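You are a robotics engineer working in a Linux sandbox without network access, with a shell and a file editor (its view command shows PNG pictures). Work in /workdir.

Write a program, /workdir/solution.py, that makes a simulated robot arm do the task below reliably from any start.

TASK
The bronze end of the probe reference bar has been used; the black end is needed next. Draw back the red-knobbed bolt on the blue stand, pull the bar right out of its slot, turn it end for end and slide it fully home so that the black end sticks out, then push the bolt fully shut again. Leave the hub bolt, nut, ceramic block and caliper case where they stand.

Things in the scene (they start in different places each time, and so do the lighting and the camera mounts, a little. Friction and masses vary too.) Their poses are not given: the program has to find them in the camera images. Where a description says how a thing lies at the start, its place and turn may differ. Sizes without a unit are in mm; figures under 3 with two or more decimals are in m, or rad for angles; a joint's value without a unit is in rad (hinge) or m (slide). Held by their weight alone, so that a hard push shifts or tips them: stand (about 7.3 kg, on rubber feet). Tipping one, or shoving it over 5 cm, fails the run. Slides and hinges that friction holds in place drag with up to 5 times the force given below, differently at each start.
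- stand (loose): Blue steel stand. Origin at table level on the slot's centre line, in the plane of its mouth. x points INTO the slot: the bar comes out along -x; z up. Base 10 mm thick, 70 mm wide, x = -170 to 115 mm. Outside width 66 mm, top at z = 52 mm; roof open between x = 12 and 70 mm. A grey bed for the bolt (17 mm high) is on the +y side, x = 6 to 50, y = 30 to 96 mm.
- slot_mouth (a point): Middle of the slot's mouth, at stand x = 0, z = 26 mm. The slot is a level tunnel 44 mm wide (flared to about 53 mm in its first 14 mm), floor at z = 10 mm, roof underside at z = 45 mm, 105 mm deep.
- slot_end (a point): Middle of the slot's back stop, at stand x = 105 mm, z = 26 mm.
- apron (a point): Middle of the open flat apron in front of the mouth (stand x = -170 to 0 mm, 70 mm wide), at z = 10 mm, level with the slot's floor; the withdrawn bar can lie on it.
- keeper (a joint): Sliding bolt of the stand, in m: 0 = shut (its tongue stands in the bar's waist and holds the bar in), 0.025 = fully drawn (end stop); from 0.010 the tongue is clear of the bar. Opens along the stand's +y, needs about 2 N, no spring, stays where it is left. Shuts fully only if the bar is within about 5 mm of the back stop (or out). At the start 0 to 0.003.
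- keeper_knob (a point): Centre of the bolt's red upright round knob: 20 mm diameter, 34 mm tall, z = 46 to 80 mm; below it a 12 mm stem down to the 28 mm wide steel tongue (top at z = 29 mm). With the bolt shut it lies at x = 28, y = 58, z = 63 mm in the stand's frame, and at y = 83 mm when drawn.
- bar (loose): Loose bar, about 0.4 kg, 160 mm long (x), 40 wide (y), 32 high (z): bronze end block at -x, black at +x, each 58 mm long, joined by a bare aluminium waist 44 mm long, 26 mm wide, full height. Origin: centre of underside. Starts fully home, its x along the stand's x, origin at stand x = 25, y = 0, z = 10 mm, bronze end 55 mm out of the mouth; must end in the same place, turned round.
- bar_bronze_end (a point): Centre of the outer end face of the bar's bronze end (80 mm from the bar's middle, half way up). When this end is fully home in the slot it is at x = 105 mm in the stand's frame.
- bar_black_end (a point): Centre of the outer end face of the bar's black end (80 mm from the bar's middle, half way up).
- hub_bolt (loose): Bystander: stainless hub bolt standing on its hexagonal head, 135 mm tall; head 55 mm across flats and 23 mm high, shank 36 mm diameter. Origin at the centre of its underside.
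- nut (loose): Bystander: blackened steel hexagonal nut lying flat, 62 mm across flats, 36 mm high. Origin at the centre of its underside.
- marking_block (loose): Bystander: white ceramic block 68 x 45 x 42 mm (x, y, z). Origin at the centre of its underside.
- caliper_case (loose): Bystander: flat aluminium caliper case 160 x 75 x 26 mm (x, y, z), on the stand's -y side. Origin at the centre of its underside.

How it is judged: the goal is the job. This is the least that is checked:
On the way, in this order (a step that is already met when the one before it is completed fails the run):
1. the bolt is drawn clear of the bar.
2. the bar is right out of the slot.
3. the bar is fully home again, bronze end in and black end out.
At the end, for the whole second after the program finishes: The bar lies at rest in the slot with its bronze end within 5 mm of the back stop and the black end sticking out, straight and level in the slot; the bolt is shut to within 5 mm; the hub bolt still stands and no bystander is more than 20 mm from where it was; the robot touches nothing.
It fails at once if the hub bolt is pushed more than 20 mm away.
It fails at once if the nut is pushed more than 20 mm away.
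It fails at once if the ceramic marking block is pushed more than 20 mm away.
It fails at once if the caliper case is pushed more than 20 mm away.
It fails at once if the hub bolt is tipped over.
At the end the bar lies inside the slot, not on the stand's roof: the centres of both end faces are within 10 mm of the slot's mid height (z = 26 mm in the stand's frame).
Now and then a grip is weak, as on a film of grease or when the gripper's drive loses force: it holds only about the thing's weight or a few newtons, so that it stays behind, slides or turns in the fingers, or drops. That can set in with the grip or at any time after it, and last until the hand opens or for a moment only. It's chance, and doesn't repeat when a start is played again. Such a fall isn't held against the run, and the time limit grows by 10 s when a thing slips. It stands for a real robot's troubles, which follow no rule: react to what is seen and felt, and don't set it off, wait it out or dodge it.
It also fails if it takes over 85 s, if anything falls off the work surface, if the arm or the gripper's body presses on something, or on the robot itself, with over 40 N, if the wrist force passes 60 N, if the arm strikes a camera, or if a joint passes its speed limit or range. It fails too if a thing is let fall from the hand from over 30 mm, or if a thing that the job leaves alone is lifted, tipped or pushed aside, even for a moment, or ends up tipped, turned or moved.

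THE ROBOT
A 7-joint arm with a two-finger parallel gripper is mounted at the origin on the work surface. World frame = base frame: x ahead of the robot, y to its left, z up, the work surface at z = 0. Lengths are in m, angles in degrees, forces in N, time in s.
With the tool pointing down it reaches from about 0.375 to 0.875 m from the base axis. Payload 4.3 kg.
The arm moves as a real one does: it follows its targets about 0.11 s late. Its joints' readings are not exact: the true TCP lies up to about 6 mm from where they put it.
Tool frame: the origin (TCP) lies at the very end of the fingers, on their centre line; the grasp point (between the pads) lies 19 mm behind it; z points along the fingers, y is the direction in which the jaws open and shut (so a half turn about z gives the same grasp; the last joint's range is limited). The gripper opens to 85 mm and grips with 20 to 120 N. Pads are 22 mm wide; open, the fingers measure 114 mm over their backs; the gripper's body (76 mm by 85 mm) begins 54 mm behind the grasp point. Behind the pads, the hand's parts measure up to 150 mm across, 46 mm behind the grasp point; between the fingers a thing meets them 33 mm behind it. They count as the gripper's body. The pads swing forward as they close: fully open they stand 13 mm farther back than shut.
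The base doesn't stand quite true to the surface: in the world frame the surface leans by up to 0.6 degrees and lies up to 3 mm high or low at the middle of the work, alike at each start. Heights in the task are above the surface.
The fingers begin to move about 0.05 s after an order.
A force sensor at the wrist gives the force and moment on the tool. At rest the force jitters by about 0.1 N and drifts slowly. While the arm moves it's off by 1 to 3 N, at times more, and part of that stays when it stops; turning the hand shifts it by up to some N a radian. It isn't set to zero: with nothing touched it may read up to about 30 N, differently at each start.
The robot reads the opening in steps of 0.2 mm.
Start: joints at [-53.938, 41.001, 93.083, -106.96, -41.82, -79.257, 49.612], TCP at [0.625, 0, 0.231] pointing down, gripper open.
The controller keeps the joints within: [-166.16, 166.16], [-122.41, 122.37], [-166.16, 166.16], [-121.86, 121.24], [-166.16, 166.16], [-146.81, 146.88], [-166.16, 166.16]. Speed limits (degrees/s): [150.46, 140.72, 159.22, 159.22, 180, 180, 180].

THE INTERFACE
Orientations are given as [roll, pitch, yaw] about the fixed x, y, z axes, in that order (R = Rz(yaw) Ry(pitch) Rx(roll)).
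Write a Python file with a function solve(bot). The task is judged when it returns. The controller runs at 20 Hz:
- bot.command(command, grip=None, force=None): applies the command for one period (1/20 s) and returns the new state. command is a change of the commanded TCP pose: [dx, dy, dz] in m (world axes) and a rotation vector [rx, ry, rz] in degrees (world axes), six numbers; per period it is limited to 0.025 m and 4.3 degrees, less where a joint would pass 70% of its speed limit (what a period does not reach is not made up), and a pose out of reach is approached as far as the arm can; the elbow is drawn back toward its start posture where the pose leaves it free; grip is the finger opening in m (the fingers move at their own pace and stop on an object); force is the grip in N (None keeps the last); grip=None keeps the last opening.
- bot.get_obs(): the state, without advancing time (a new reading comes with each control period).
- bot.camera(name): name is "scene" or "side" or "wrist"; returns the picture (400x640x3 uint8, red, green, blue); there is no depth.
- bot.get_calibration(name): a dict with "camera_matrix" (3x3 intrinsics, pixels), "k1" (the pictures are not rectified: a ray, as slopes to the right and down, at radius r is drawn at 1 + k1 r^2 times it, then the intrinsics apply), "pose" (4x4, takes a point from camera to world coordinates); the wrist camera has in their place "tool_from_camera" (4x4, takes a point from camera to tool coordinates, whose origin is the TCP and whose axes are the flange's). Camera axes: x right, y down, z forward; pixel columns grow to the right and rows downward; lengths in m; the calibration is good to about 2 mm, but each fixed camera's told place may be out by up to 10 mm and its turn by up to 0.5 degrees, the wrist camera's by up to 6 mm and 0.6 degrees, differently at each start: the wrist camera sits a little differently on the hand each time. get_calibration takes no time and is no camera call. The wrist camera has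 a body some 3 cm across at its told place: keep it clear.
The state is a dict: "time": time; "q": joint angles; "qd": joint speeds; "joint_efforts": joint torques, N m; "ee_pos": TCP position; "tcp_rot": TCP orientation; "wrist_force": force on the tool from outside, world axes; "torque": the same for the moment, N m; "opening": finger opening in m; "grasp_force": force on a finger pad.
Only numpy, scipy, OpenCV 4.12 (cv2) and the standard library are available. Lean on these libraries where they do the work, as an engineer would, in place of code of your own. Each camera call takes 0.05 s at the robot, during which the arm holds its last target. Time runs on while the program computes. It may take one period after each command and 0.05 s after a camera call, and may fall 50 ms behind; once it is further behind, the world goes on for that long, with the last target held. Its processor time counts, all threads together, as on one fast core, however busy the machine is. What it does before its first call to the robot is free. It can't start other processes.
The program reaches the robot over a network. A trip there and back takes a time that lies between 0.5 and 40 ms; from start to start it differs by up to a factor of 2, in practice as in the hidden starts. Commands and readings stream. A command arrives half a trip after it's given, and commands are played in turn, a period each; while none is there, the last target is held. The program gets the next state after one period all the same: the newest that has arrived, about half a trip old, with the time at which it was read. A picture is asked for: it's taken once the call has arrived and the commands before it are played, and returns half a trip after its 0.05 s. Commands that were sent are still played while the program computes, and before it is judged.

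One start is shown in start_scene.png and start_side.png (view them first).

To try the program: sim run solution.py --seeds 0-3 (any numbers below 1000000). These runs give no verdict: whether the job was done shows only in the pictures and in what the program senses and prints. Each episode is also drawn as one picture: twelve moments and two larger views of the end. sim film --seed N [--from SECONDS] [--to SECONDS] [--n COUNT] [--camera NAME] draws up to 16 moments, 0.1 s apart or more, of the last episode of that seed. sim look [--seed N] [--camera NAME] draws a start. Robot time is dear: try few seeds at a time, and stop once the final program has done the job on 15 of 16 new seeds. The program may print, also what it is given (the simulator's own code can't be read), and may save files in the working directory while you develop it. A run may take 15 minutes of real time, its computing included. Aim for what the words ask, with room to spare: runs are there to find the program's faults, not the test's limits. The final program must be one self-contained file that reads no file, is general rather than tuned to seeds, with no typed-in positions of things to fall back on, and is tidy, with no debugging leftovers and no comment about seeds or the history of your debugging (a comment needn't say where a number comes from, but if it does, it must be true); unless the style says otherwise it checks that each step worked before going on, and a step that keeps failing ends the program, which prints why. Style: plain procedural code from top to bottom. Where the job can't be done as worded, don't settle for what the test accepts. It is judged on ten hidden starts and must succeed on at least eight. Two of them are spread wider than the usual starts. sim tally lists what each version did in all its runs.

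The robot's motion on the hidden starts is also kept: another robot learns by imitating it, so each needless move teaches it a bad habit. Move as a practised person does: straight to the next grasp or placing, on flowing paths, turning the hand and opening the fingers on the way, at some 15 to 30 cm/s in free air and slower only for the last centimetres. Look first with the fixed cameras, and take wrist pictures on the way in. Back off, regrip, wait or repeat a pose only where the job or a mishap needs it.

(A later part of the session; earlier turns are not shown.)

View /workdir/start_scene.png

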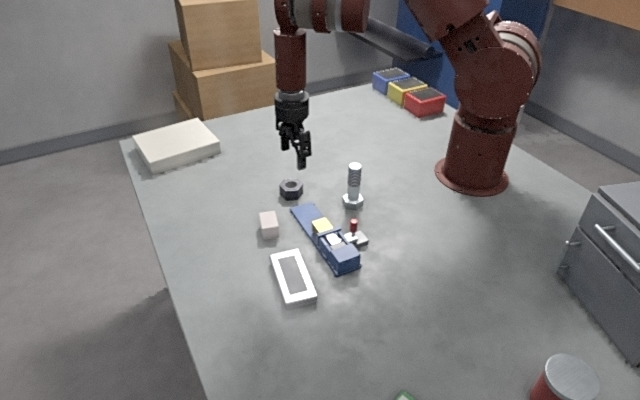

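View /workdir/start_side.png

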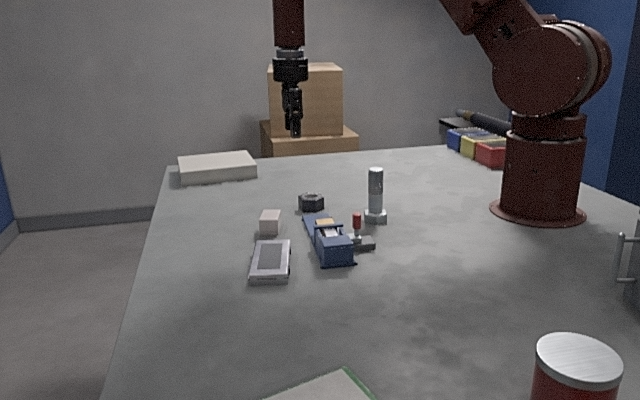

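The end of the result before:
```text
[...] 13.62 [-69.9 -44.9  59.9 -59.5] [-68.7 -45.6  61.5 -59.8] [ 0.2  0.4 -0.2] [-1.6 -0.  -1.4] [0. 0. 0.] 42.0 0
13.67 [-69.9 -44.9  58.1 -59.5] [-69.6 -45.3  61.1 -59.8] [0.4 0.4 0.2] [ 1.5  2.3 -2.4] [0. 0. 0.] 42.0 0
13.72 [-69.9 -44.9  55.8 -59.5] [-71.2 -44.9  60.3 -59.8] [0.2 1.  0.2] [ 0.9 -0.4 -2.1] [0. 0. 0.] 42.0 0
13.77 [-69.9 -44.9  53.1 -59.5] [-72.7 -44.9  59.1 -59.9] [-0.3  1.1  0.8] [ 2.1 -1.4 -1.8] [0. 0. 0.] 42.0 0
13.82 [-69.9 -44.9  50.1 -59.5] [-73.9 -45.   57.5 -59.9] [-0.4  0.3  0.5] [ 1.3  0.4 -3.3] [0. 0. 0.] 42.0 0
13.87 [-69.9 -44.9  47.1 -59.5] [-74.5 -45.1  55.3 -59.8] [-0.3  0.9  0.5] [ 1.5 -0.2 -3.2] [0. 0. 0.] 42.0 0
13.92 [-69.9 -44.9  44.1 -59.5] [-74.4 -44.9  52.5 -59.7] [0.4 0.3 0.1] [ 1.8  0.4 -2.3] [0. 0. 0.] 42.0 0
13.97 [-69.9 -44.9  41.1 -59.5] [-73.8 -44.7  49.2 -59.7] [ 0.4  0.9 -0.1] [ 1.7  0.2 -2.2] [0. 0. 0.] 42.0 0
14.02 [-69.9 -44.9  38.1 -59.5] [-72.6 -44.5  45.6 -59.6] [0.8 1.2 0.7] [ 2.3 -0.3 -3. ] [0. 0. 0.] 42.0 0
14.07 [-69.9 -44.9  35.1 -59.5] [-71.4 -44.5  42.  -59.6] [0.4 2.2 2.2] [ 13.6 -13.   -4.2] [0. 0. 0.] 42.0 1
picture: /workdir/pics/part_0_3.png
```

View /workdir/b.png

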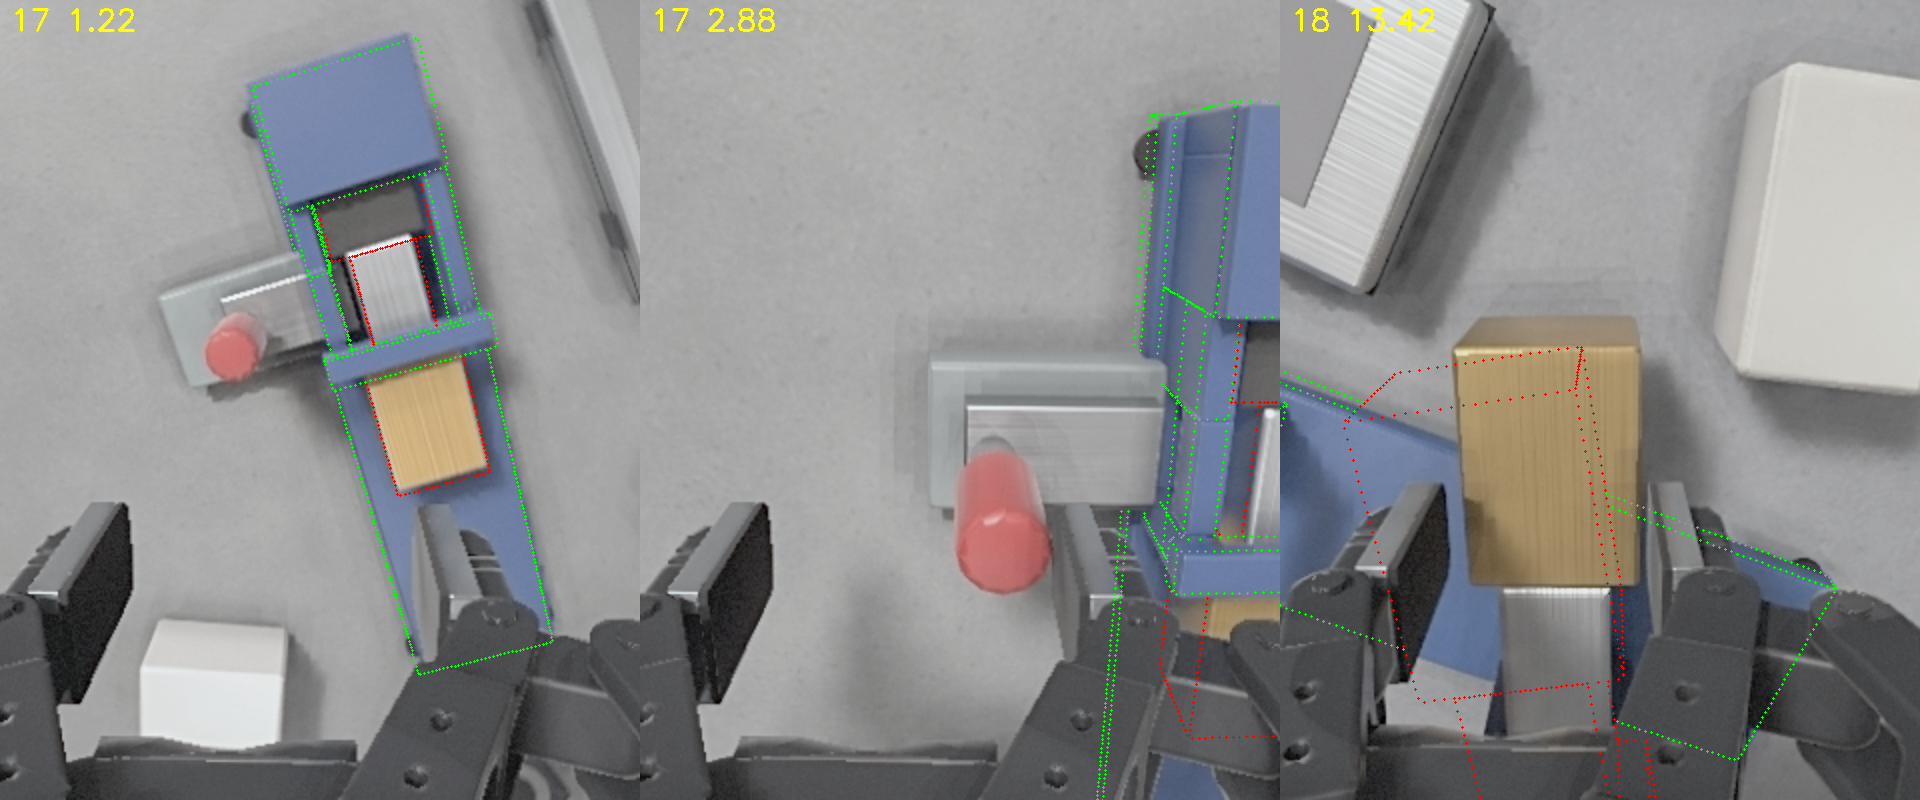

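```bash
cd /workdir; cat -n solution.py | sed -n 1,400p
```

```bash
cd /workdir; cat -n solution.py | sed -n 400,900p; cat wrap.txt inj.txt ed.py
```

```text
     1	"""Turn the probe reference bar end for end in its stand.
     2	
     3	Draw the bolt, pull the bar out by its bronze end, lift it over the low bystanders, turn it about
     4	its middle, lay it on the apron, slide the hand to the black end, push it home, shut the bolt.
     5	
     6	A "place" is [x, y, z, yaw] in the stand's frame. Units are metres, radians, newtons and seconds.
     7	"""
     8	import itertools
     9	from types import SimpleNamespace
    10	
    11	import cv2
    12	import numpy as np
    13	from scipy.optimize import least_squares
    14	from scipy.spatial.transform import Rotation
    15	
    16	MM = 0.001
    17	DEG = np.pi / 180
    18	
    19	# Shapes, as boxes [x0, x1, y0, y1, z0, z1].
    20	STAND = MM * np.array([
    21	    [-170, 115, -35, 35, 2, 10], [70, 115, -30, 30, 10, 52], [0, 12, -33, 33, 45, 52],
    22	    [0, 70, -30, -22, 10, 46], [0, 70, 22, 30, 31, 46], [44, 70, 22, 30, 10, 46],
    23	    [0, 12, 24, 30, 10, 46]])
    24	BOLT = MM * np.array([[6, 50, 30, 96, 0, 17], [14, 42, 14, 96, 17, 29]])
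    25	BAR = MM * np.array([[-80, -22, -20, 20, 0, 32], [-22, 22, -13, 13, 0, 32],
    26	                     [22, 80, -20, 20, 31.9, 32], [22, 80, -20, 20, 0, 31.9]])
    27	BLUE, GREY, BRONZE = 1, 0, -1
    28	BAR_TINTS = [BRONZE, GREY, GREY, BLUE]      # the black end's sides mirror the stand
    29	BAR_WIDTH, KNOB_WIDTH = 40 * MM, 20 * MM
    30	BAR_WEIGHT = 3.9
    31	HUB_RADIUS = 18.5 * MM
    32	
    33	# The job.
    34	FLOOR = 10 * MM
    35	HOME_X, TURN_X = 25 * MM, -92 * MM          # the bar's middle when home and when being turned
    36	NOSE_IN_X = -58 * MM                        # and when its leading end is through the flare
    37	BAR_AT_START = np.array([HOME_X, 0, FLOOR, 0])
    38	TURN_Z = 54 * MM                            # the bar's underside then clears the block and the nut
    39	HUB_ROOM = 125 * MM                         # from the middle of the turning bar to the hub bolt
    40	BRONZE_GRIP = MM * np.array([-44, 0, 9])    # TCP in the bar's frame
    41	BLACK_GRIP = MM * np.array([49, 0, 9])
    42	KNOB_X, KNOB_SHUT, KNOB_DRAWN = 28 * MM, 58 * MM, 79 * MM
    43	KNOB = np.array([KNOB_X, KNOB_SHUT + 1.5 * MM, 63 * MM])
    44	PASS_Z = 61 * MM                            # fingertips over the roof, level with the knob
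    45	HIGH_Z = 160 * MM                           # fingertips over the hub bolt
    46	OPEN = 60 * MM
    47	KNOB_PLAY = (OPEN - KNOB_WIDTH) / 2         # between a centred knob and either pad
    48	KNOB_LEAD = 7 * MM                          # how much of that is taken up on the way to the knob
    49	TRIES = 5
    50	
    51	# The arm.
    52	PERIOD, LAG = 0.05, 0.12
    53	TURN_SPEED = 78 * DEG
    54	INWARD_SPEED = 0.12                         # any faster toward the base, the elbow's limit jolts the hand
    55	LIGHT, FIRM = 20, 70                        # grip forces
    56	PINCH = BAR_WIDTH - 0.25 * MM               # a grip of some 10 N: it slides before the stiff arm can jam the bar
    57	GIVE_GAIN, GIVE_FROM = 0.025 * MM, 3.0      # yielding per newton and period, and where it begins
    58	
    59	
    60	# ---------------------------------------------------------------- geometry
    61	
    62	def wrap(angle):
    63	    return (angle + np.pi) % (2 * np.pi) - np.pi
    64	
    65	
    66	def pose(position, rotvec=(0, 0, 0)):
    67	    T = np.eye(4)
    68	    T[:3, :3] = cv2.Rodrigues(np.array(rotvec, float))[0]
    69	    T[:3, 3] = position
    70	    return T
    71	
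    72	
    73	def level_pose(place):
    74	    return pose(place[:3], (0, 0, place[3]))
    75	
    76	
    77	def place_of(T):
    78	    return np.r_[T[:3, 3], np.arctan2(T[1, 0], T[0, 0])]
    79	
    80	
    81	def transform(T, points):
    82	    return np.asarray(points) @ T[:3, :3].T + T[:3, 3]
    83	
    84	
    85	def shifted(place, offset):
    86	    """The place moved by an offset given in its own axes."""
    87	    return np.r_[transform(level_pose(place), offset), place[3]]
    88	
    89	
    90	def spread_over(places, points):
    91	    """The points of a body, for each of many places of that body."""
    92	    turned = np.exp(1j * places[:, 3:]) * (points[:, 0] + 1j * points[:, 1])
    93	    return places[:, None, :3] + np.stack(np.broadcast_arrays(turned.real, turned.imag, points[:, 2]), -1)
    94	
    95	
    96	def tool_pose(obs):
    97	    return pose(obs["ee_pos"], Rotation.from_euler("xyz", obs["tcp_rot"], degrees=True).as_rotvec())
    98	
    99	
   100	def grid(*axes):
   101	    return np.stack(np.meshgrid(*axes, indexing="ij"), -1).reshape(-1, len(axes))
   102	
   103	
   104	def edge_points(boxes, spacing):
   105	    """Points along all the edges of some boxes, and the direction of the edge at each."""
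   106	    points, directions = [], []
   107	    for box, axis in itertools.product(boxes.reshape(-1, 3, 2), range(3)):
   108	        spans = list(box)
   109	        count = max(1, int(np.ptp(box[axis]) / spacing))
   110	        spans[axis] = np.linspace(*box[axis], 2 * count + 1)[1::2]
   111	        points.append(grid(*spans))
   112	        directions.append(np.tile(np.eye(3)[axis], (4 * count, 1)))
   113	    return np.vstack(points), np.vstack(directions)
   114	
   115	
   116	STAND_EDGES = edge_points(STAND, 7 * MM)
   117	BAR_EDGES = edge_points(BAR, 3 * MM)
   118	BAR_TOP_EDGES = [each[BAR_EDGES[0][:, 2] > 31.99 * MM] for each in BAR_EDGES]
   119	
   120	
   121	# ---------------------------------------------------------------- pictures
   122	
   123	def make_view(image, calibration, camera_pose):
   124	    """A picture, balanced so that the work surface is a middling grey, with its camera."""
   125	    pixels = image[60:340:8, 80:560:8].reshape(-1, 3)
   126	    greys = pixels[(np.ptp(pixels, axis=1) < 0.16 * pixels.max(1)) & (pixels.max(1) > 0.5 * pixels.mean())]
   127	    gain = np.float32(135 / greys.mean(0)) if len(greys) else np.float32(1)
   128	    return SimpleNamespace(image=image * gain, raw=image, K=calibration["camera_matrix"],
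   129	                           k1=calibration["k1"], T=camera_pose)
   130	
   131	
   132	def reframed(view, T):
   133	    """The same view, with its camera's pose given in the frame T."""
   134	    return SimpleNamespace(**{**vars(view), "T": np.linalg.inv(T) @ view.T})
   135	
   136	
   137	def project(view, points):
   138	    local = (np.asarray(points) - view.T[:3, 3]) @ view.T[:3, :3]
   139	    slopes = local[..., :2] / np.maximum(local[..., 2:], MM)
   140	    r2 = np.minimum((slopes ** 2).sum(-1, keepdims=True), 3)
   141	    return slopes * (1 + view.k1 * r2) * np.diag(view.K)[:2] + view.K[:2, 2]
   142	
   143	
   144	def rays(view, pixels):
   145	    slopes = cv2.undistortPoints(pixels.reshape(-1, 1, 2), view.K, np.array([view.k1, 0, 0, 0]))[:, 0]
   146	    return np.c_[slopes, np.ones(len(slopes))] @ view.T[:3, :3].T
   147	
   148	
   149	def edge_normals(view, points, directions):
   150	    along = project(view, points + directions * MM) - project(view, points)
   151	    return along[:, ::-1] * [1, -1] / (np.linalg.norm(along, axis=1, keepdims=True) + 1e-9)
   152	
   153	
   154	def sample(image, pixels):
   155	    maps = pixels.astype(np.float32).reshape(-1, pixels.shape[-2], 2)
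   156	    values = cv2.remap(image, maps, None, cv2.INTER_LINEAR)
   157	    return values.reshape(pixels.shape[:-1] + image.shape[2:])
   158	
   159	
   160	def colours_at(view, points):
   161	    return sample(view.image, project(view, points))
   162	
   163	
   164	def blueness(rgb):
   165	    """Positive on the stand, negative on bronze, near zero on anything grey or black."""
   166	    return (rgb[..., 2] - rgb[..., 0]) / (rgb[..., 2] + rgb[..., 0] + 30)
   167	
   168	
   169	def is_bronze(rgb):
   170	    r, g, b = np.moveaxis(rgb, -1, 0)
   171	    return (blueness(rgb) < -0.08) & (g - b > 0.3 * (r - b)) & (g - b > 0.1 * g + 6)
   172	
   173	
   174	def redness(rgb):
   175	    """From 0 on grey, blue and bronze to 1 on the knob."""
   176	    r, g, b = np.moveaxis(rgb, -1, 0)
   177	    return np.clip(5 * (r - g - abs(g - b)) / (r + g + 30), 0, 1)
   178	
   179	
   180	def cast(solids, origin, directions):
   181	    """Tint and ray parameter of the first box that each ray meets; solids are (pose, boxes, tints)."""
   182	    depths, tints = [np.full((len(directions), 1), 1e3)], [GREY]
   183	    for T, boxes, box_tints in solids:
   184	        start = (origin - T[:3, 3]) @ T[:3, :3]
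   185	        along = (directions @ T[:3, :3] + 1e-12)[:, None]
   186	        low, high = (boxes[:, 0::2] - start) / along, (boxes[:, 1::2] - start) / along
   187	        enter, leave = np.minimum(low, high).max(2), np.maximum(low, high).min(2)
   188	        depths.append(np.where(enter < leave, enter, np.inf))
   189	        tints += box_tints
   190	    depths = np.hstack(depths)
   191	    return np.array(tints)[depths.argmin(1)], depths.min(1)
   192	
   193	
   194	def stand_solids():
   195	    return [(np.eye(4), STAND, [BLUE] * len(STAND)), (np.eye(4), BOLT, [GREY] * len(BOLT))]
   196	
   197	
   198	def outline(view, edges, solids):
   199	    """The edge points at which the tint should change, with image normals toward the bluer side."""
   200	    points, directions = edges
   201	    eye, pixels = view.T[:3, 3], project(view, points)
   202	    seen = (pixels > 4).all(1) & (pixels < np.array(view.image.shape[1::-1]) - 5).all(1)
   203	    seen &= cast(solids, eye, points - eye)[1] > 0.998
   204	    points, pixels, normals = points[seen], pixels[seen], edge_normals(view, points, directions)[seen]
   205	    if not seen.any():
   206	        return points, normals
   207	    across = pixels + np.array([-3, -0.3, 0.3, 3])[:, None, None] * normals
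   208	    a, b, c, d = cast(solids, eye, rays(view, across))[0].reshape(4, -1)
   209	    clean = (a == b) & (b != c) & (c == d)
   210	    return points[clean], (normals * np.sign(c - b)[:, None])[clean]
   211	
   212	
   213	def find_edges(view, pixels, normals, reach):
   214	    """Where the blueness steps up along each normal, and whether a step was found there."""
   215	    offsets = np.arange(-reach - 2, reach + 2.1, 0.5)
   216	    rgb = sample(view.image, pixels[:, None] + offsets[:, None] * normals[:, None])
   217	    tint = blueness(rgb)
   218	    steps = tint[:, 8:] - tint[:, :-8]
   219	    best = (steps * (1 - 0.4 * abs(offsets[4:-4]) / reach)).argmax(1)
   220	    rows = np.arange(len(best))
   221	    window = (rgb[..., 2] - rgb[..., 0])[rows[:, None], best[:, None] + np.arange(9)]
   222	    rise = window[:, -1:] - window[:, :1]
   223	    below = np.clip((window[:, -1:] - window) / np.maximum(rise, 1), 0, 1)
   224	    found = (steps[rows, best] > 0.035) & (rise[:, 0] > 7)
   225	    return pixels + (offsets[best] + 0.5 * below.sum(1) - 0.25)[:, None] * normals, found
   226	
   227	
   228	def fit_outline(view, T, edges, solids, spread, search):
   229	    """Refine the pose T of a body so that its outline lies on the picture's edges.
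   230	
   231	    spread is how far each of the six coordinates may be off, search how many pixels the whole
   232	    outline may be. Returns the pose and the share and number of outline points that agree.
   233	    """
   234	    view = reframed(view, T)
   235	    points, normals = outline(view, edges, solids)
   236	    if len(points) < 12:
   237	        return T, 0.0, 0
   238	    pixels = project(view, points)
   239	    shifts = grid(*[np.arange(-search, search + 1, 2.0)] * 2)
   240	    tint, moved = blueness(view.image), pixels + shifts[:, None]
   241	    contrast = sample(tint, moved + 2 * normals) - sample(tint, moved - 2 * normals)
   242	    pixels = pixels + shifts[np.clip(contrast, 0, 0.2).sum(1).argmax()]
   243	
   244	    def change(x):
   245	        return pose(x[:3] * spread[:3], x[3:] * spread[3:])
   246	
   247	    def misfit(x):
   248	        gaps = ((project(view, transform(change(x), points)) - targets) * normals).sum(1)
   249	        return np.r_[gaps[found], x]
   250	
   251	    x = np.zeros(6)
   252	    for reach in (6, 3):
   253	        targets, found = find_edges(view, pixels, normals, reach)
   254	        fit = least_squares(misfit, x, loss=robust_but_last_six(reach / 4), max_nfev=8, ftol=1e-3)
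   255	        x = fit.x
   256	        pixels = project(view, transform(change(x), points))
   257	    agreeing = int((abs(fit.fun[:-6]) < 1).sum())
   258	    return T @ change(x), agreeing / len(points), agreeing
   259	
   260	
   261	def robust_but_last_six(scale):
   262	    """A Cauchy loss for least_squares that leaves the six prior terms quadratic."""
   263	    def loss(z):
   264	        t = 1 + z / scale ** 2
   265	        rho = np.array([scale ** 2 * np.log(t), 1 / t, np.zeros_like(t)])
   266	        rho[0, -6:], rho[1, -6:] = z[-6:], 1
   267	        return rho
   268	    return loss
   269	
   270	
   271	def fit_stand(view, T, bar, spread, search):
   272	    solids = stand_solids() + [(level_pose(bar), BAR, BAR_TINTS)]
   273	    return fit_outline(view, T, STAND_EDGES, solids, np.array(spread), search)
   274	
   275	
   276	def guess_stands(view):
   277	    """The likeliest rough poses of the stand: it is swung about each bronze or red patch beside blue."""
   278	    image = cv2.blur(view.image, (3, 3))
   279	    near_blue = cv2.dilate((blueness(image) > 0.08).astype(np.uint8), np.ones((31, 31))) > 0
   280	    inside = MM * np.vstack([grid([-160, -130, -100], [-25, 0, 25], [10]), grid([80, 105], [-22, 0, 22], [52])])
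   281	    outside = MM * grid([-160, -130, -100], [-50, 50], [10])
   282	    yaws = np.arange(0, 360, 2) * DEG
   283	    guesses = []
   284	    for mask, landmark in ((is_bronze(image), MM * np.array([-28, 0, 38])), (redness(image) > 0.6, KNOB)):
   285	        _, _, stats, centres = cv2.connectedComponentsWithStats((mask & near_blue).astype(np.uint8))
   286	        for centre in centres[1:][stats[1:, cv2.CC_STAT_AREA] > 10]:
   287	            ray, eye = rays(view, centre)[0], view.T[:3, 3]
   288	            spot = eye + ray * (landmark[2] - eye[2]) / ray[2]
   289	            if spot[0] < 0.15 or not 0.25 < np.hypot(*spot[:2]) < 1.0:
   290	                continue
   291	            places = np.c_[np.tile(spot, (len(yaws), 1)), yaws]
   292	            on, off, red = [colours_at(view, spread_over(places, points - landmark))
   293	                            for points in (inside, outside, KNOB[None])]
   294	            scores = (np.clip(8 * blueness(on), 0, 1).mean(1) - 0.5 * np.clip(8 * blueness(off), 0, 1).mean(1)
   295	                      + 0.3 * redness(red[:, 0]))
   296	            guesses.append((scores.max(), level_pose(shifted(places[scores.argmax()], -landmark))))
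   297	    return [T for _, T in sorted(guesses, key=lambda guess: -guess[0])[:2]]
   298	
   299	
   300	def find_stand(views):
   301	    """The stand's pose as each fixed camera sees it."""
   302	    def refine(view, T, search):
   303	        spread = [0.02, 0.02, 1e-4, 1e-3, 1e-3, 0.1]
   304	        T, share, _ = fit_stand(view, T, BAR_AT_START, spread, search)
   305	        if share < 0.8:
   306	            T, share, _ = fit_stand(view, T, BAR_AT_START, spread, 2)
   307	        return T, 0.8 * share + 0.2 * redness(colours_at(view, transform(T, [KNOB]))[0])
   308	
   309	    def best_of(fits):
   310	        return max(fits, key=lambda fit: fit[1], default=(None, 0))
   311	
   312	    found = [best_of([refine(view, T, 4) for T in guess_stands(view)]) for view in views]
   313	    best, merit = best_of(found)
   314	    if merit < 0.35:
   315	        raise RuntimeError("the stand is not to be seen")
   316	    found = [fit if fit[1] > 0.8 else best_of([fit, refine(view, best, 14)]) for view, fit in zip(views, found)]
   317	    return [T if merit > 0.35 and np.linalg.norm((T - best)[:3, 3]) < 0.1 else best for T, merit in found]
   318	
   319	
   320	def find_hub_bolt(views):
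   321	    """The spot near the apron at which all views show the two sides and the top of an upright shank."""
   322	    spots = MM * grid(np.arange(-330, 0, 3), np.arange(-210, 211, 3), [0])
   323	    spots = spots[(abs(spots[:, 1]) > 60 * MM) | (spots[:, 0] < -190 * MM)]
   324	    axes = spots[:, None] + MM * grid([0], [0], np.linspace(40, 128, 8))
   325	    score = 0
   326	    for view in views:
   327	        grey = cv2.GaussianBlur(np.log(view.image.mean(2) + 10), (0, 0), 0.7)
   328	        across, upward = abs(cv2.Sobel(grey, cv2.CV_32F, 1, 0)), abs(cv2.Sobel(grey, cv2.CV_32F, 0, 1))
   329	        away = ((spots - view.T[:3, 3]) * [1, 1, 0])[:, None]
   330	        away *= HUB_RADIUS / np.linalg.norm(away, axis=-1, keepdims=True)
   331	        side = np.cross(away, [0, 0, 1])
   332	        rim = spots[:, None] + [0, 0, 134 * MM] + 0.9 * away + side * [[-0.3], [0], [0.3]]
   333	        for slope, points, weight in ((across, axes + side, 1), (across, axes - side, 1), (upward, rim, 0.4)):
   334	            score = score + weight * np.log(np.minimum(sample(slope, project(view, points)), 0.5) + 0.05).mean(1)
   335	    return spots[score.argmax(), :2]
   336	
   337	
   338	def calibrate_mount(view, opening):
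   339	    """The wrist camera's true pose on the hand, from the outlines of the wide open pads."""
   340	    half, tip = opening / 2 / MM, -13
   341	    sides = [(grid([10.7], half + np.linspace(2, 6, 5), [tip]), 1),
   342	             (grid(np.linspace(-7, 7, 8), [half + 0.1], [tip]), 0),
   343	             (grid([-10.7], [half + 0.7], tip - np.linspace(4, 18, 7)), 2),
   344	             (grid([10.7], [half + 8.1], tip - np.linspace(2, 9, 4)), 2)]
   345	    points = MM * np.vstack([side * [1, sign, 1] for sign in (-1, 1) for side, _ in sides])
   346	    directions = np.eye(3)[[axis for side, axis in sides * 2 for _ in side]]
   347	    normals = edge_normals(view, points, directions)
   348	    image = cv2.GaussianBlur(np.sqrt(view.image), (0, 0), 0.8)
   349	    spread = np.array([3.5 * MM] * 3 + [0.25 * DEG] * 3)
   350	
   351	    def contrast(pixels, across):
   352	        return np.linalg.norm(sample(image, pixels + across) - sample(image, pixels - across), axis=-1)
   353	
   354	    def camera(x):
   355	        return SimpleNamespace(K=view.K, k1=view.k1, T=pose(x[:3]) @ view.T @ pose((0, 0, 0), x[3:]))
   356	
   357	    def misfit(x):
   358	        gaps = ((project(camera(x), points) - targets) * normals).sum(1)
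   359	        return np.r_[gaps[strength.max(1) > 0.4], x / spread]
   360	
   361	    steps = MM * np.arange(-8, 8.1, 0.8)
   362	    shifts = grid(steps, steps, steps[::2])
   363	    scores = np.minimum(contrast(project(view, points - shifts[:, None]), 1.5 * normals), 3).mean(1)
   364	    x = np.r_[shifts[scores.argmax()], 0, 0, 0]
   365	    for reach in (3, 2):
   366	        line = project(camera(x), points)[:, None] + np.linspace(-reach, reach, 25)[:, None] * normals[:, None]
   367	        strength = contrast(line, 0.7 * normals[:, None])
   368	        targets = line[np.arange(len(line)), strength.argmax(1)]
   369	        x = least_squares(misfit, x, loss=robust_but_last_six(0.7), x_scale=spread).x
   370	    return camera(x).T
   371	
   372	
   373	def match_bar(views, places):
   374	    """How well the pictures match the bar's top, and the apron past its black end, at each of many places."""
   375	    probes = MM * grid(np.arange(-78, 95, 4), [-9, 9], [32])
   376	    on_bronze, past_end = probes[:, 0] < -22 * MM, probes[:, 0] > 80 * MM
   377	    points = spread_over(places, probes)
   378	    x = points[..., 0]
   379	    open_to_view = (x < -4 * MM) | ((x > 16 * MM) & (x < 62 * MM))
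   380	    score = 0
   381	    for view in views:
   382	        pixels = project(view, points)
   383	        rgb = sample(view.image, pixels)
   384	        bronze, blue = is_bronze(rgb), blueness(rgb) > 0.1
   385	        grey = ~bronze & ~blue & (rgb[..., 1] > 70) & (sample(view.raw, pixels)[..., 0] < 250)
   386	        votes = np.where(on_bronze, 1, -1) * bronze + np.where(past_end, 1, -1) * blue - on_bronze * grey
   387	        score = score + (votes * open_to_view).sum(1)
   388	    return score
   389	
   390	
   391	def fit_bar(view, guess):
   392	    """The bar's place, sought along its own length from a guess; None if the picture doesn't bear it out."""
   393	    slides = MM * np.arange(-60, 61)
   394	    places = guess + np.outer(slides, [np.cos(guess[3]), np.sin(guess[3]), 0, 0])
   395	    T = level_pose(places[(match_bar([view], places) - abs(slides) / (20 * MM)).argmax()])
   396	    solids = [(np.linalg.inv(T), boxes, tints) for _, boxes, tints in stand_solids()]
   397	    solids.append((np.eye(4), BAR, BAR_TINTS))
   398	    spread = np.array([0.01, 0.01, 0.0005, 0.003, 0.003, 0.1])
   399	    T, share, count = fit_outline(view, T, BAR_TOP_EDGES, solids, spread, 12)
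   400	    return place_of(T) if share > 0.3 and count > 15 else None
```

```text
   400	    return place_of(T) if share > 0.3 and count > 15 else None
   401	
   402	
   403	def search_bar(views, yaw):
   404	    """The rough place of the bar anywhere on the apron or in the slot, within 60 degrees of a yaw."""
   405	    places = np.vstack([
   406	        grid(MM * np.arange(-140, -49, 6), MM * np.arange(-36, 37, 6), [FLOOR], yaw + DEG * np.arange(-60, 61, 5)),
   407	        grid(MM * np.arange(-80, 26, 3), [0], [FLOOR], [np.pi * round(yaw / np.pi)])])
   408	    score = match_bar(views, places)
   409	    near_best = np.linalg.norm(places - places[score.argmax()], axis=1) < 0.3
   410	    return places[near_best & (score >= score.max() - 3)].mean(0)
   411	
   412	
   413	def bronze_moved(before, after):
   414	    """The share of the bronze's patch that differs between two pictures, glare left out."""
   415	    old, new = [is_bronze(view.image[::3, ::3]) for view in (before, after)]
   416	    glare = np.maximum(before.raw[::3, ::3], after.raw[::3, ::3]).max(2) >= 250
   417	    return ((old ^ new) & ~glare).sum() / max((old | new).sum(), 1)
   418	
   419	
   420	def find_knob(view):
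   421	    """The knob's y, or None if it is hidden."""
   422	    ys = MM * np.arange(50, 92, 0.5)
   423	    ring = grid(np.arange(0, 360, 20) * DEG, [62, 71, 80])
   424	    surface = MM * np.c_[9.5 * np.cos(ring[:, 0]), 9.5 * np.sin(ring[:, 0]), ring[:, 1]]
   425	    scores = redness(colours_at(view, surface + grid([KNOB_X], ys, [0])[:, None])).mean(1)
   426	    return ys[scores >= scores.max() - 0.04].mean() if scores.max() > 0.5 else None
   427	
   428	
   429	# ---------------------------------------------------------------- motion
   430	
   431	def in_world(cell, place):
   432	    return np.r_[transform(level_pose(cell.stand), place[:3]), cell.stand[3] + place[3]]
   433	
   434	
   435	def hand_place(cell):
   436	    """Where the hand is measured to be."""
   437	    place = place_of(np.linalg.inv(level_pose(cell.stand)) @ tool_pose(cell.obs))
   438	    place[3] = cell.place[3] + wrap(place[3] - cell.place[3])
   439	    return place
   440	
   441	
   442	def felt(cell):
   443	    """Force on the hand since the last tare, in the stand's axes."""
   444	    return (cell.obs["wrist_force"] - cell.force_zero) @ level_pose(cell.stand)[:3, :3]
   445	
   446	
   447	def recent_mean(cell, reading):
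   448	    return np.mean([obs[reading] for obs in cell.recent[-3:]], 0)
   449	
   450	
   451	def tare(cell):
   452	    cell.force_zero = recent_mean(cell, "wrist_force")
   453	    cell.torque_zero = recent_mean(cell, "torque")
   454	
   455	
   456	def make_up_lost_motion(cell, gain):
   457	    """The controller drops what a joint is too slow for: correct the record of what it was sent.
   458	
   459	    Small errors are mostly passing friction: they are taken up slowly, and not while the hand turns.
   460	    """
   461	    times, *columns = np.array(cell.trail[-10:]).T
   462	    error = place_of(tool_pose(cell.obs)) - [np.interp(cell.obs["time"] - LAG, times, each) for each in columns]
   463	    error[3] = wrap(error[3])
   464	    usual = np.array([5 * MM, 5 * MM, 5 * MM, 2 * DEG])
   465	    slow = gain if np.ptp(columns[3]) < 5 * DEG else 0
   466	    cell.sent += slow * error + 0.15 * (error - np.clip(error, -usual, usual))
   467	
   468	
   469	def tick(cell, place, soft=(0, 0, 0)):
   470	    """Steer the hand to a place for one period, yielding to force along the soft axes."""
   471	    force = felt(cell)
   472	    excess = force - np.clip(force, -GIVE_FROM, GIVE_FROM)
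   473	    cell.give = np.where(soft, cell.give + GIVE_GAIN * excess, 0.85 * cell.give)
   474	    cell.blend = 0.8 * cell.blend
   475	    cell.place = np.array(place)
   476	    target = in_world(cell, cell.place + np.r_[cell.give, 0]) + cell.blend
   477	    if np.linalg.norm(force) < 9:
   478	        make_up_lost_motion(cell, 0.08 if soft[1] and not soft[0] else 0.03)
   479	    change = target - cell.sent
   480	    change /= max(1, np.linalg.norm(change[:3]) / 0.024, abs(change[3]) / (4.25 * DEG))
   481	    cell.sent += change
   482	    cell.obs = cell.bot.command([*change[:3], 0, 0, change[3] / DEG], grip=cell.grip, force=cell.squeeze)
   483	    cell.recent.append(cell.obs)
   484	    cell.trail.append(np.r_[cell.obs["time"], target])
   485	
   486	
   487	def ease(u, ramp):
   488	    """Progress along a leg: speed rises smoothly over the share ramp, holds, and falls again."""
   489	    u = np.clip(u, 0, 1)
   490	    rise, fall = min(u, ramp), min(1 - u, ramp)
   491	    gained, left = [(t - ramp / np.pi * np.sin(np.pi * t / ramp)) / 2 for t in (rise, fall)]
   492	    return (gained + (u - rise) - (ramp - fall) + (ramp / 2 - left)) / (1 - ramp)
   493	
   494	
   495	def plan(cell, start, legs):
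   496	    """Places, one per period, along legs (goal, top speed, seconds of overlap with the leg before)."""
   497	    to_base = transform(np.linalg.inv(level_pose(cell.stand)), [0, 0, 0])[:2]
   498	    pieces, end, origin = [], 0.0, np.array(start, float)
   499	    for goal, speed, overlap in legs:
   500	        change = np.array(goal) - origin
   501	        inward = change[:2] @ to_base / np.linalg.norm(to_base)
   502	        cruise = max(np.linalg.norm(change[:3]) / speed, abs(change[3]) / TURN_SPEED, inward / INWARD_SPEED)
   503	        ramp = np.clip(cruise, 0.28 if np.linalg.norm(change) > 12 * MM else 0.15, 0.4)
   504	        duration = max(cruise, ramp) + ramp
   505	        begin = max(end - overlap, pieces[-1][0] if pieces else 0)
   506	        pieces.append((begin, duration, ramp / duration, change))
   507	        end, origin = max(end, begin + duration), origin + change
   508	    return [start + sum(change * ease((t - begin) / duration, ramp) for begin, duration, ramp, change in pieces)
   509	            for t in np.arange(PERIOD, end + PERIOD / 2, PERIOD)]
   510	
   511	
   512	def follow(cell, path, soft=(0, 0, 0), limit=25, trouble=None):
   513	    """Run along a path; stop and return False at a force over the limit or when trouble() is true."""
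   514	    for place in path:
   515	        tick(cell, place, soft)
   516	        if np.linalg.norm(felt(cell)) > limit or (trouble and trouble()):
   517	            return False
   518	    return True
   519	
   520	
   521	def stay_here(cell):
   522	    """Make the place where the hand is its target, which takes the load off whatever it met."""
   523	    cell.place, cell.give = hand_place(cell), np.zeros(3)
   524	
   525	
   526	def travel(cell, path, limit=30):
   527	    if not follow(cell, path, limit=limit):
   528	        stay_here(cell)
   529	        follow(cell, [cell.place] * 5, soft=(1, 1, 1), limit=np.inf)
   530	        raise RuntimeError("the hand met something on its way")
   531	
   532	
   533	def close_on_bar(cell):
   534	    """Pinch the bar, letting it centre the hand, and note how it is held; True if it is."""
   535	    cell.grip, cell.squeeze = PINCH, LIGHT
   536	    for _ in range(16):
   537	        tick(cell, cell.place, soft=(1, 1, 1))
   538	        if cell.obs["opening"] > OPEN - 7 * MM:
   539	            tare(cell)
   540	        if cell.obs["opening"] < BAR_WIDTH + MM:
   541	            if cell.obs["grasp_force"] > 6:
   542	                break
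   543	            cell.grip -= 0.05 * MM
   544	    cell.hold = transform(np.linalg.inv(level_pose(cell.bar)), hand_place(cell)[:3]) * [1, 0, 1]
   545	    cell.give[[0, 2]] = 0
   546	    return holds_bar(cell)
   547	
   548	
   549	def holds_bar(cell):
   550	    return abs(cell.obs["opening"] - BAR_WIDTH) < 4 * MM and max(obs["grasp_force"] for obs in cell.recent[-3:]) > 3
   551	
   552	
   553	def let_go(cell):
   554	    if np.linalg.norm(felt(cell)) > 8:
   555	        stay_here(cell)
   556	    cell.grip = OPEN
   557	    for _ in range(14):
   558	        tick(cell, cell.place, soft=(1, 1, 1))
   559	        if cell.obs["opening"] > OPEN - 8 * MM:
   560	            break
   561	
   562	
   563	# ---------------------------------------------------------------- looking
   564	
   565	def look(cell):
   566	    """A wrist picture, its camera placed where the hand was a period before the picture came back."""
   567	    before = cell.obs
   568	    image = cell.bot.camera("wrist")
   569	    cell.obs = cell.bot.get_obs()
   570	    share = 1 - PERIOD / max(cell.obs["time"] - before["time"], PERIOD)
   571	    step = np.linalg.inv(tool_pose(before)) @ tool_pose(cell.obs)
   572	    hand = tool_pose(before) @ pose(share * step[:3, 3], share * Rotation.from_matrix(step[:3, :3]).as_rotvec())
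   573	    return reframed(make_view(image, cell.wrist, hand @ cell.mount), level_pose(cell.stand))
   574	
   575	
   576	def refit_stand(cell, view, doubt):
   577	    """Correct the stand's pose from a wrist view, and the view with it; True if the stand was seen.
   578	
   579	    The joints' readings err differently from pose to pose, so the nearest picture is the one to trust.
   580	    """
   581	    spread = [doubt, doubt, doubt / 4, 0.2 * DEG, 0.2 * DEG, 0.5 * DEG]
   582	    T, share, count = fit_stand(view, np.eye(4), cell.bar, spread, 2 * round(1200 * doubt))
   583	    if count < 20 or share < 0.3:
   584	        return False
   585	    target = in_world(cell, cell.place)
   586	    cell.stand = in_world(cell, place_of(T))
   587	    cell.blend += target - in_world(cell, cell.place)
   588	    view.T = np.linalg.inv(level_pose(place_of(T))) @ view.T
   589	    return True
   590	
   591	
   592	def locate_bar(cell):
   593	    """Update the bar's place: near the expected one if it is there, else by a search in all cameras."""
   594	    view = look(cell)
   595	    refit_stand(cell, view, 2 * MM)
   596	    bar = fit_bar(view, cell.bar)
   597	    if bar is None:
   598	        views = [view] + [make_view(cell.bot.camera(name), *camera) for name, camera in cell.fixed.items()]
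   599	        guess = search_bar(views, cell.bar[3])
   600	        bar = next((fit for fit in (fit_bar(each, guess) for each in views) if fit is not None), None)
   601	    if bar is None:
   602	        raise RuntimeError("the bar is not lying on the apron or in the slot")
   603	    halfway = cell.turn / 2
   604	    cell.bar = np.r_[bar[:2], FLOOR, halfway + wrap(bar[3] - halfway)]
   605	
   606	
   607	# ---------------------------------------------------------------- the job
   608	
   609	def survey(bot):
   610	    """Find the stand and the hub bolt, and choose where and which way round to turn the bar."""
   611	    obs = bot.get_obs()
   612	    calibrations = {name: bot.get_calibration(name) for name in ("scene", "side", "wrist")}
   613	    wrist = calibrations.pop("wrist")
   614	    views = [make_view(bot.camera(name), each, each["pose"]) for name, each in calibrations.items()]
   615	    poses = find_stand(views)
   616	    views = [reframed(view, T) for view, T in zip(views, poses)]
   617	    hub = find_hub_bolt(views)
   618	    picture = bot.camera("wrist")
   619	    mount = calibrate_mount(make_view(picture, wrist, wrist["tool_from_camera"]), obs["opening"])
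   620	    stand = place_of(np.mean(poses, 0))
   621	    T, share, count = fit_stand(make_view(picture, wrist, tool_pose(obs) @ mount), level_pose(stand), BAR_AT_START,
   622	                                [0.016, 0.016, 0.003, 0.2 * DEG, 0.2 * DEG, DEG], 32)
   623	    if share > 0.7 and count > 80:
   624	        stand = place_of(T)
   625	
   626	    pivot = np.array([TURN_X, 0.0])
   627	    distance = np.linalg.norm(pivot - hub)
   628	    pivot += (pivot - hub) / distance * np.clip(HUB_ROOM - distance, 0, 20 * MM)
   629	    pivot[0] = min(pivot[0], TURN_X)
   630	
   631	    # The half turn is centred in the last joint's range; the hand passes opposite the hub bolt.
   632	    hand = place_of(tool_pose(obs))
   633	    apron = shifted(stand, [TURN_X, 0, 0])
   634	    neutral = hand[3] + 0.7 * obs["q"][6] * DEG + np.arctan2(apron[1], apron[0]) - np.arctan2(hand[1], hand[0])
   635	    middle = neutral + wrap(2 * (stand[3] + np.pi / 2 - neutral)) / 2
   636	    turn = np.pi * np.sign(hub[1] if abs(hub[1]) > 50 * MM else middle - hand[3])
   637	
   638	    obs = bot.get_obs()
   639	    return SimpleNamespace(
   640	        bot=bot, obs=obs, recent=[obs], wrist=wrist, mount=mount,
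   641	        fixed={name: (each, view.T) for (name, each), view in zip(calibrations.items(), views)},
   642	        stand=stand, bar=BAR_AT_START.copy(), knob=KNOB[1],
   643	        pivot=pivot, turn=turn, heading=middle - turn / 2 - stand[3],
   644	        place=np.r_[transform(np.linalg.inv(level_pose(stand)), hand[:3]), hand[3] - stand[3]],
   645	        sent=hand, trail=[np.r_[obs["time"], hand]],
   646	        blend=np.zeros(4), give=np.zeros(3), grip=OPEN, squeeze=LIGHT,
   647	        force_zero=obs["wrist_force"], torque_zero=obs["torque"])
   648	
   649	
   650	def approach_knob(cell):
   651	    """From the start, over everything and down around the knob, with a wrist picture on the way."""
   652	    goal = np.array([KNOB_X, cell.knob + KNOB_LEAD, PASS_Z, cell.heading])
   653	    path = plan(cell, cell.place, [(np.r_[goal[:2], HIGH_Z, goal[3]], 0.26, 0), (goal, 0.2, 0.5)])
   654	    split = next(i for i, place in enumerate(path) if place[2] < HIGH_Z - 5 * MM)
   655	    travel(cell, path[:split])
   656	    if not refit_stand(cell, look(cell), 16 * MM):
   657	        raise RuntimeError("the wrist camera does not find the stand")
   658	    travel(cell, path[split:])
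   659	
   660	
   661	def pad_on_knob(cell, knob, way):
   662	    """The hand's place when one open pad, moving toward +y (way = 1) or -y (-1), has the knob at that y."""
   663	    return np.array([KNOB_X, knob + way * KNOB_PLAY, PASS_Z, cell.place[3]])
   664	
   665	
   666	def locate_knob(cell):
   667	    view = look(cell)
   668	    refit_stand(cell, view, 2 * MM)
   669	    cell.knob = find_knob(view)
   670	    if cell.knob is None:
   671	        raise RuntimeError("the bolt's knob is not to be seen")
   672	
   673	
   674	def draw_bolt(cell):
   675	    """With the open fingers either side of the knob, push it back with one pad."""
   676	    tare(cell)
   677	    for attempt in range(TRIES):
   678	        path = plan(cell, cell.place, [(pad_on_knob(cell, KNOB_DRAWN + attempt * MM, 1), 0.08, 0)])
   679	        if not follow(cell, path + path[-1:] * 2, soft=(1, 0, 1), trouble=lambda: felt(cell)[1] < -16):
   680	            stay_here(cell)
   681	        locate_knob(cell)
   682	        if cell.knob > KNOB_DRAWN - 7 * MM:
   683	            return
   684	        print("the bolt has stopped short: pushing on")
   685	        cell.squeeze = FIRM
   686	    raise RuntimeError("the bolt does not draw back")
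   687	
   688	
   689	def shut_bolt(cell):
   690	    """Push the knob until its end stop is felt, lift the hand away and check on it."""
   691	    for attempt in range(TRIES):
   692	        tare(cell)
   693	        legs = [(pad_on_knob(cell, min(cell.knob, KNOB_SHUT + 4.5 * MM), -1), 0.08, 0),
   694	                (pad_on_knob(cell, KNOB_SHUT - 5 * MM, -1), 0.013, 0.2)]
   695	        follow(cell, plan(cell, cell.place, legs), soft=(1, 0, 1), limit=30,
   696	               trouble=lambda: cell.place[1] + KNOB_PLAY < KNOB_SHUT + 5 * MM and felt(cell)[1] > 13 + 2 * attempt)
   697	        stay_here(cell)
   698	        eased = cell.place + [0, 3 * MM, 0, 0]
   699	        away = np.array([KNOB_X, KNOB_SHUT - KNOB_LEAD, PASS_Z + 45 * MM, eased[3]])
   700	        travel(cell, plan(cell, eased, [(away, 0.15, 0)]), limit=50)
   701	        locate_knob(cell)
   702	        if cell.knob < KNOB_SHUT + 3 * MM:
   703	            return
   704	        print("the bolt has stopped short: pushing it again")
   705	        cell.squeeze = FIRM
   706	        travel(cell, plan(cell, cell.place, [(np.r_[KNOB_X, cell.knob - KNOB_LEAD, PASS_Z, away[3]], 0.12, 0)]))
   707	    raise RuntimeError("the bolt does not shut")
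   708	
   709	
   710	def hand_on_bar(cell, bar, grip):
   711	    return shifted(bar, grip) + [0, 0, 0, cell.heading]
   712	
   713	
   714	def take_bar(cell, grip):
   715	    """Bring the open fingers to a grip on the bar and close them; True if it is held."""
   716	    goal, here = hand_on_bar(cell, cell.bar, grip), cell.place
   717	    above = np.r_[goal[:2], PASS_Z, goal[3]]
   718	    aside = transform(np.linalg.inv(level_pose(cell.bar)), here[:3])[1]
   719	    if here[0] > 0:                                                     # around the knob
   720	        legs = [(np.r_[goal[0], here[1:]], 0.15, 0), (above, 0.2, 0.5), (goal, 0.12, 0.3)]
   721	    elif abs(aside) < 6 * MM and abs(goal[3] - here[3]) < 6 * DEG:      # astride the bar
   722	        legs = [(goal, 0.2, 0)]
   723	    else:
   724	        legs = [(np.r_[here[:2], max(here[2], PASS_Z), here[3]], 0.2, 0), (above, 0.2, 0.1), (goal, 0.12, 0.1)]
   725	    travel(cell, plan(cell, here, legs))
   726	    return close_on_bar(cell)
   727	
   728	
   729	def height_of_bar(cell):
   730	    return hand_place(cell)[2] - cell.hold[2] - FLOOR
   731	
   732	
   733	def carry(cell, legs, **options):
   734	    """Move the held bar along legs of its own places, gripping harder as it leaves the apron.
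   735	
   736	    The gripper doesn't let up when told a smaller force, only when told a wider opening.
   737	    """
   738	    for bar in plan(cell, cell.bar, legs):
   739	        if min(bar[2] - FLOOR, height_of_bar(cell)) > 7 * MM:
   740	            cell.grip, cell.squeeze = 0.0, FIRM
   741	        elif bar[2] > max(cell.bar[2], FLOOR + 7 * MM):
   742	            cell.grip = 0.0
   743	        elif cell.squeeze == FIRM:
   744	            cell.grip, cell.squeeze = PINCH, LIGHT
   745	        cell.bar = bar
   746	        if not follow(cell, [hand_on_bar(cell, bar, cell.hold)], **options):
   747	            return False
   748	    return True
   749	
   750	
   751	def bar_droops(cell):
   752	    """True if the lifted bar has turned in the fingers.
   753	
   754	    Its weight then stops levering at the hand; as the torque reading drifts, a picture decides.
   755	    """
   756	    if height_of_bar(cell) < 20 * MM or is_turned(cell):
   757	        return False
   758	    yaw = cell.stand[3] + cell.bar[3]
   759	    lever = (recent_mean(cell, "torque") - cell.torque_zero) @ [-np.sin(yaw), np.cos(yaw), 0]
   760	    cell.lever += 0.05 * (lever - cell.lever)
   761	    if lever > cell.lever - 0.09:
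   762	        return False
   763	    cell.lever = lever
   764	    return bronze_moved(cell.held_view, look(cell)) > 0.08
   765	
   766	
   767	def pull_out(cell):
   768	    """Pull the held bar clear of the slot, if it isn't yet; True if it is clear and still well held."""
   769	    if cell.bar[0] > TURN_X + 5 * MM and abs(cell.bar[3]) < 15 * DEG:
   770	        legs = [(cell.bar + [0, 0, 2 * MM, 0], 0.02, 0), (np.array([TURN_X, 0, FLOOR + 2 * MM, 0]), 0.13, 1)]
   771	        if not carry(cell, legs, soft=(0, 1, 1), limit=42, trouble=lambda: not holds_bar(cell)):
   772	            return False
   773	    cell.held_view = look(cell)
   774	    in_hand = shifted(hand_place(cell) - [0, 0, 0, cell.heading], -cell.hold)
   775	    seen = fit_bar(cell.held_view, in_hand)
   776	    return seen is not None and np.linalg.norm((seen - in_hand)[:2]) < 6 * MM
   777	
   778	
   779	def turn_round(cell):
   780	    """Lift the held bar, finish its half turn and lay it before the mouth; set it down if it slips."""
   781	    def landed():
   782	        return height_of_bar(cell) < (10 * MM if felt(cell)[2] > 0 else 3 * MM)
   783	
   784	    cell.lever = BAR_WEIGHT * abs(cell.hold[0])
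   785	    early = 0.3 if abs(cell.bar[3]) < 10 * DEG else 0
   786	    legs = [(np.r_[cell.pivot, TURN_Z, cell.bar[3]], 0.15, 0), (np.r_[cell.pivot, TURN_Z, cell.turn], 1, early),
   787	            (np.r_[TURN_X, 0, FLOOR + 6 * MM, cell.turn], 0.12, 0.5),
   788	            (np.r_[TURN_X, 0, FLOOR - 2 * MM, cell.turn], 0.025, 0.2)]
   789	    carry(cell, legs, limit=35, trouble=lambda: not holds_bar(cell) or bar_droops(cell) or is_turned(cell) and landed())
   790	    if height_of_bar(cell) > 10 * MM and cell.obs["opening"] > BAR_WIDTH - 4 * MM:
   791	        print("the bar has slipped: setting it down")
   792	        legs = [(np.r_[cell.bar[:2], FLOOR + 6 * MM, cell.bar[3]], 0.06, 0), (np.r_[cell.bar[:2], FLOOR, cell.bar[3]], 0.02, 0.2)]
   793	        carry(cell, legs, soft=(1, 1, 1), limit=30, trouble=lambda: height_of_bar(cell) < 3 * MM)
   794	    cell.bar[2] = FLOOR
   795	
   796	
   797	def push_home(cell):
   798	    """Line the held bar up with the slot and push it in; True if the back stop is felt where it should be."""
   799	    def along(x):
   800	        return np.array([max(x, cell.bar[0]), 0, FLOOR + 1.5 * MM, cell.turn])
   801	
   802	    def blocked():
   803	        return felt(cell)[0] < (-9 if cell.bar[0] > HOME_X - 5 * MM else -16)
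   804	
   805	    askew = abs(cell.bar[1]) + 80 * MM * abs(cell.bar[3] - cell.turn) > 7 * MM
   806	    legs = [(along(-np.inf), 0.06, 0), (along(NOSE_IN_X), 0.05, 0.15 if askew else 1),
   807	            (along(HOME_X - 8 * MM), 0.12, 0.42), (along(HOME_X + 10 * MM), 0.028, 0.3)]
   808	    carry(cell, legs, soft=(0, 1, 1), limit=42, trouble=lambda: not holds_bar(cell) or blocked())
   809	    cell.bar[0] = min(cell.bar[0], HOME_X)
   810	    return felt(cell)[0] < -8 and hand_place(cell)[0] + cell.hold[0] > HOME_X - 6 * MM
   811	
   812	
   813	def is_turned(cell):
   814	    return abs(cell.bar[3] - cell.turn) < 12 * DEG
   815	
   816	
   817	def return_to_knob(cell):
   818	    """Up off the bar, across, and in around the knob from the mouth's side."""
   819	    here = cell.place
   820	    goal = np.array([KNOB_X, cell.knob - KNOB_LEAD, PASS_Z, cell.heading + cell.turn])
   821	    legs = [(np.r_[here[:2], goal[2:]], 0.15, 0), (np.r_[here[0], goal[1:]], 0.18, 0.22), (goal, 0.15, 0.42)]
   822	    travel(cell, plan(cell, here, legs))
   823	
   824	
   825	def do_job(bot):
   826	    cell = survey(bot)
   827	    approach_knob(cell)
   828	    draw_bolt(cell)
   829	
   830	    for _ in range(TRIES):
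   831	        if take_bar(cell, BRONZE_GRIP) and pull_out(cell):
   832	            turn_round(cell)
   833	        let_go(cell)
   834	        locate_bar(cell)
   835	        if is_turned(cell):
   836	            break
   837	        print("the bar is not turned yet: taking it again")
   838	    else:
   839	        raise RuntimeError("the bar could not be pulled out and turned")
   840	
   841	    for _ in range(TRIES):
   842	        home = take_bar(cell, BLACK_GRIP) and push_home(cell)
   843	        let_go(cell)
   844	        if not home:
   845	            locate_bar(cell)
   846	        if home or cell.bar[0] > HOME_X - 1.5 * MM:
   847	            break
   848	        print("the bar is not home yet: taking it again")
   849	    else:
   850	        raise RuntimeError("the bar does not go home")
   851	
   852	    return_to_knob(cell)
   853	    shut_bolt(cell)
   854	
   855	
   856	def solve(bot):
   857	    try:
   858	        do_job(bot)
   859	        print("done: the bar is home with its black end out and the bolt is shut")
   860	    except RuntimeError as reason:
   861	        print("stopped:", reason)

import pickle,os
_L=[];_P=[];_E=[];_C=[None]
np.set_printoptions(precision=1,suppress=True,linewidth=200)
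_sh=lambda p:None if p is None else np.r_[np.array(p[:3])*1e3,p[3]/DEG]
_tick=tick
def tick(cell,place,soft=(0,0,0)):
    _C[0]=cell;_tick(cell,place,soft)
    _L.append(dict(cell.obs,place=cell.place.copy(),hand=hand_place(cell),felt=felt(cell),give=cell.give.copy(),bar=cell.bar.copy(),stand=cell.stand.copy(),tq=cell.obs['torque']-cell.torque_zero))
def _wrap(n):
    f=globals()[n]
    def g(*a,**k):
        r=f(*a,**k);c=_C[0]
        if n=='look':_P.append((c.obs['time'],np.clip(r.image,0,255).astype(np.uint8),r.K,r.k1,r.T,c.bar.copy()))
        if n=='survey':print('stand',_sh(r.stand),'pivot',r.pivot*1e3,'turn',round(r.turn/DEG),'yaw0',round((r.heading+r.stand[3])/DEG))
        elif c is not None:
            x=_sh(r) if n in('fit_bar','search_bar') else (round(r[1],2),r[2],_sh(place_of(r[0]))) if n=='fit_stand' else r and round(r*1e3,1) if n=='find_knob' else r if n!='look' else ''
            if n!='look' and (n not in('fit_stand','slide_bolt','return_to_knob')):print(f"{c.obs['time']:.2f} {n} {x} hand {_sh(hand_place(c))} F {felt(c)} open {c.obs['opening']*1e3:.1f} {c.obs['grasp_force']:.0f}N")
        return r
    globals()[n]=g
VERBOSE=True
for _n in 'survey look fit_stand fit_bar search_bar find_knob close_on_bar follow_ slide_bolt pull_out turn_round push_home return_to_knob'.split():
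    if _n in globals():_wrap(_n)
_B=[];_bm=bronze_moved
def bronze_moved(a,b):
    _B.append(round(_bm(a,b),3));return _B[-1]
_bd=bar_droops
def bar_droops(cell):
    n=len(_P);r=_bd(cell)
    if len(_P)>n:print(f"{cell.obs['time']:.2f} droop picture",r,_B[-1])
    return r
_solve=solve
def solve(bot):
    try:_solve(bot)
    finally:
        k=len(os.listdir('/workdir/logs'));pickle.dump((_L,_P),open(f'/workdir/logs/{k}.pkl','wb'));print('log',k,'maxF',max((round(float(np.linalg.norm(o['felt']))),round(o['time'],2)) for o in _L),'maxqd',max((round(float(np.max(abs(o['qd'])/[150,140,159,159,180,180,180])),2),round(o['time'],1)) for o in _L),'q7',round(min(o['q'][6] for o in _L)),round(max(o['q'][6] for o in _L)))

_tick2=tick;_S=dict(todo=TODO,on=None)
def tick(cell,place,soft=(0,0,0)):
    if not hasattr(cell.bot,'real'):
        real=cell.bot
        def command(c,grip=None,force=None):
            if grip>.05:_S['on']=None
            elif _S['on'] is None and _S['todo']:
                kind,val,g=_S['todo'][0];b=cell.bar
                if cell.obs['grasp_force']>5 and (kind=='pull' and b[0]<val or kind=='turn' and abs(b[3])>val*DEG and b[2]>.04 or kind=='push' and abs(b[3])>3 and cell.hold[0]>0 and b[0]>val):
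                    _S['on']=g;print('INJECT',_S['todo'].pop(0),round(cell.obs['time'],2))
            if _S['on'] is None:return real.command(c,grip=grip,force=force)
            o=real.command(c,grip=_S['on'],force=force)
            return dict(o,grasp_force=12.) if _S['on']<.0404 else o
        cell.bot=SimpleNamespace(real=real,command=command,camera=real.camera,get_obs=real.get_obs)
    _tick2(cell,place,soft)
def sub(a,b,fn='solution.py'):
    s=open(fn).read();assert s.count(a)==1,(s.count(a),a);open(fn,'w').write(s.replace(a,b))
def fun(name,new,fn='solution.py'):
    s=open(fn).read();a=s.index('def '+name+'(');b=s.find('\n\n\n',a);b=len(s)-1 if b<0 else b
    open(fn,'w').write(s[:a]+new.strip('\n')+s[b:])
```

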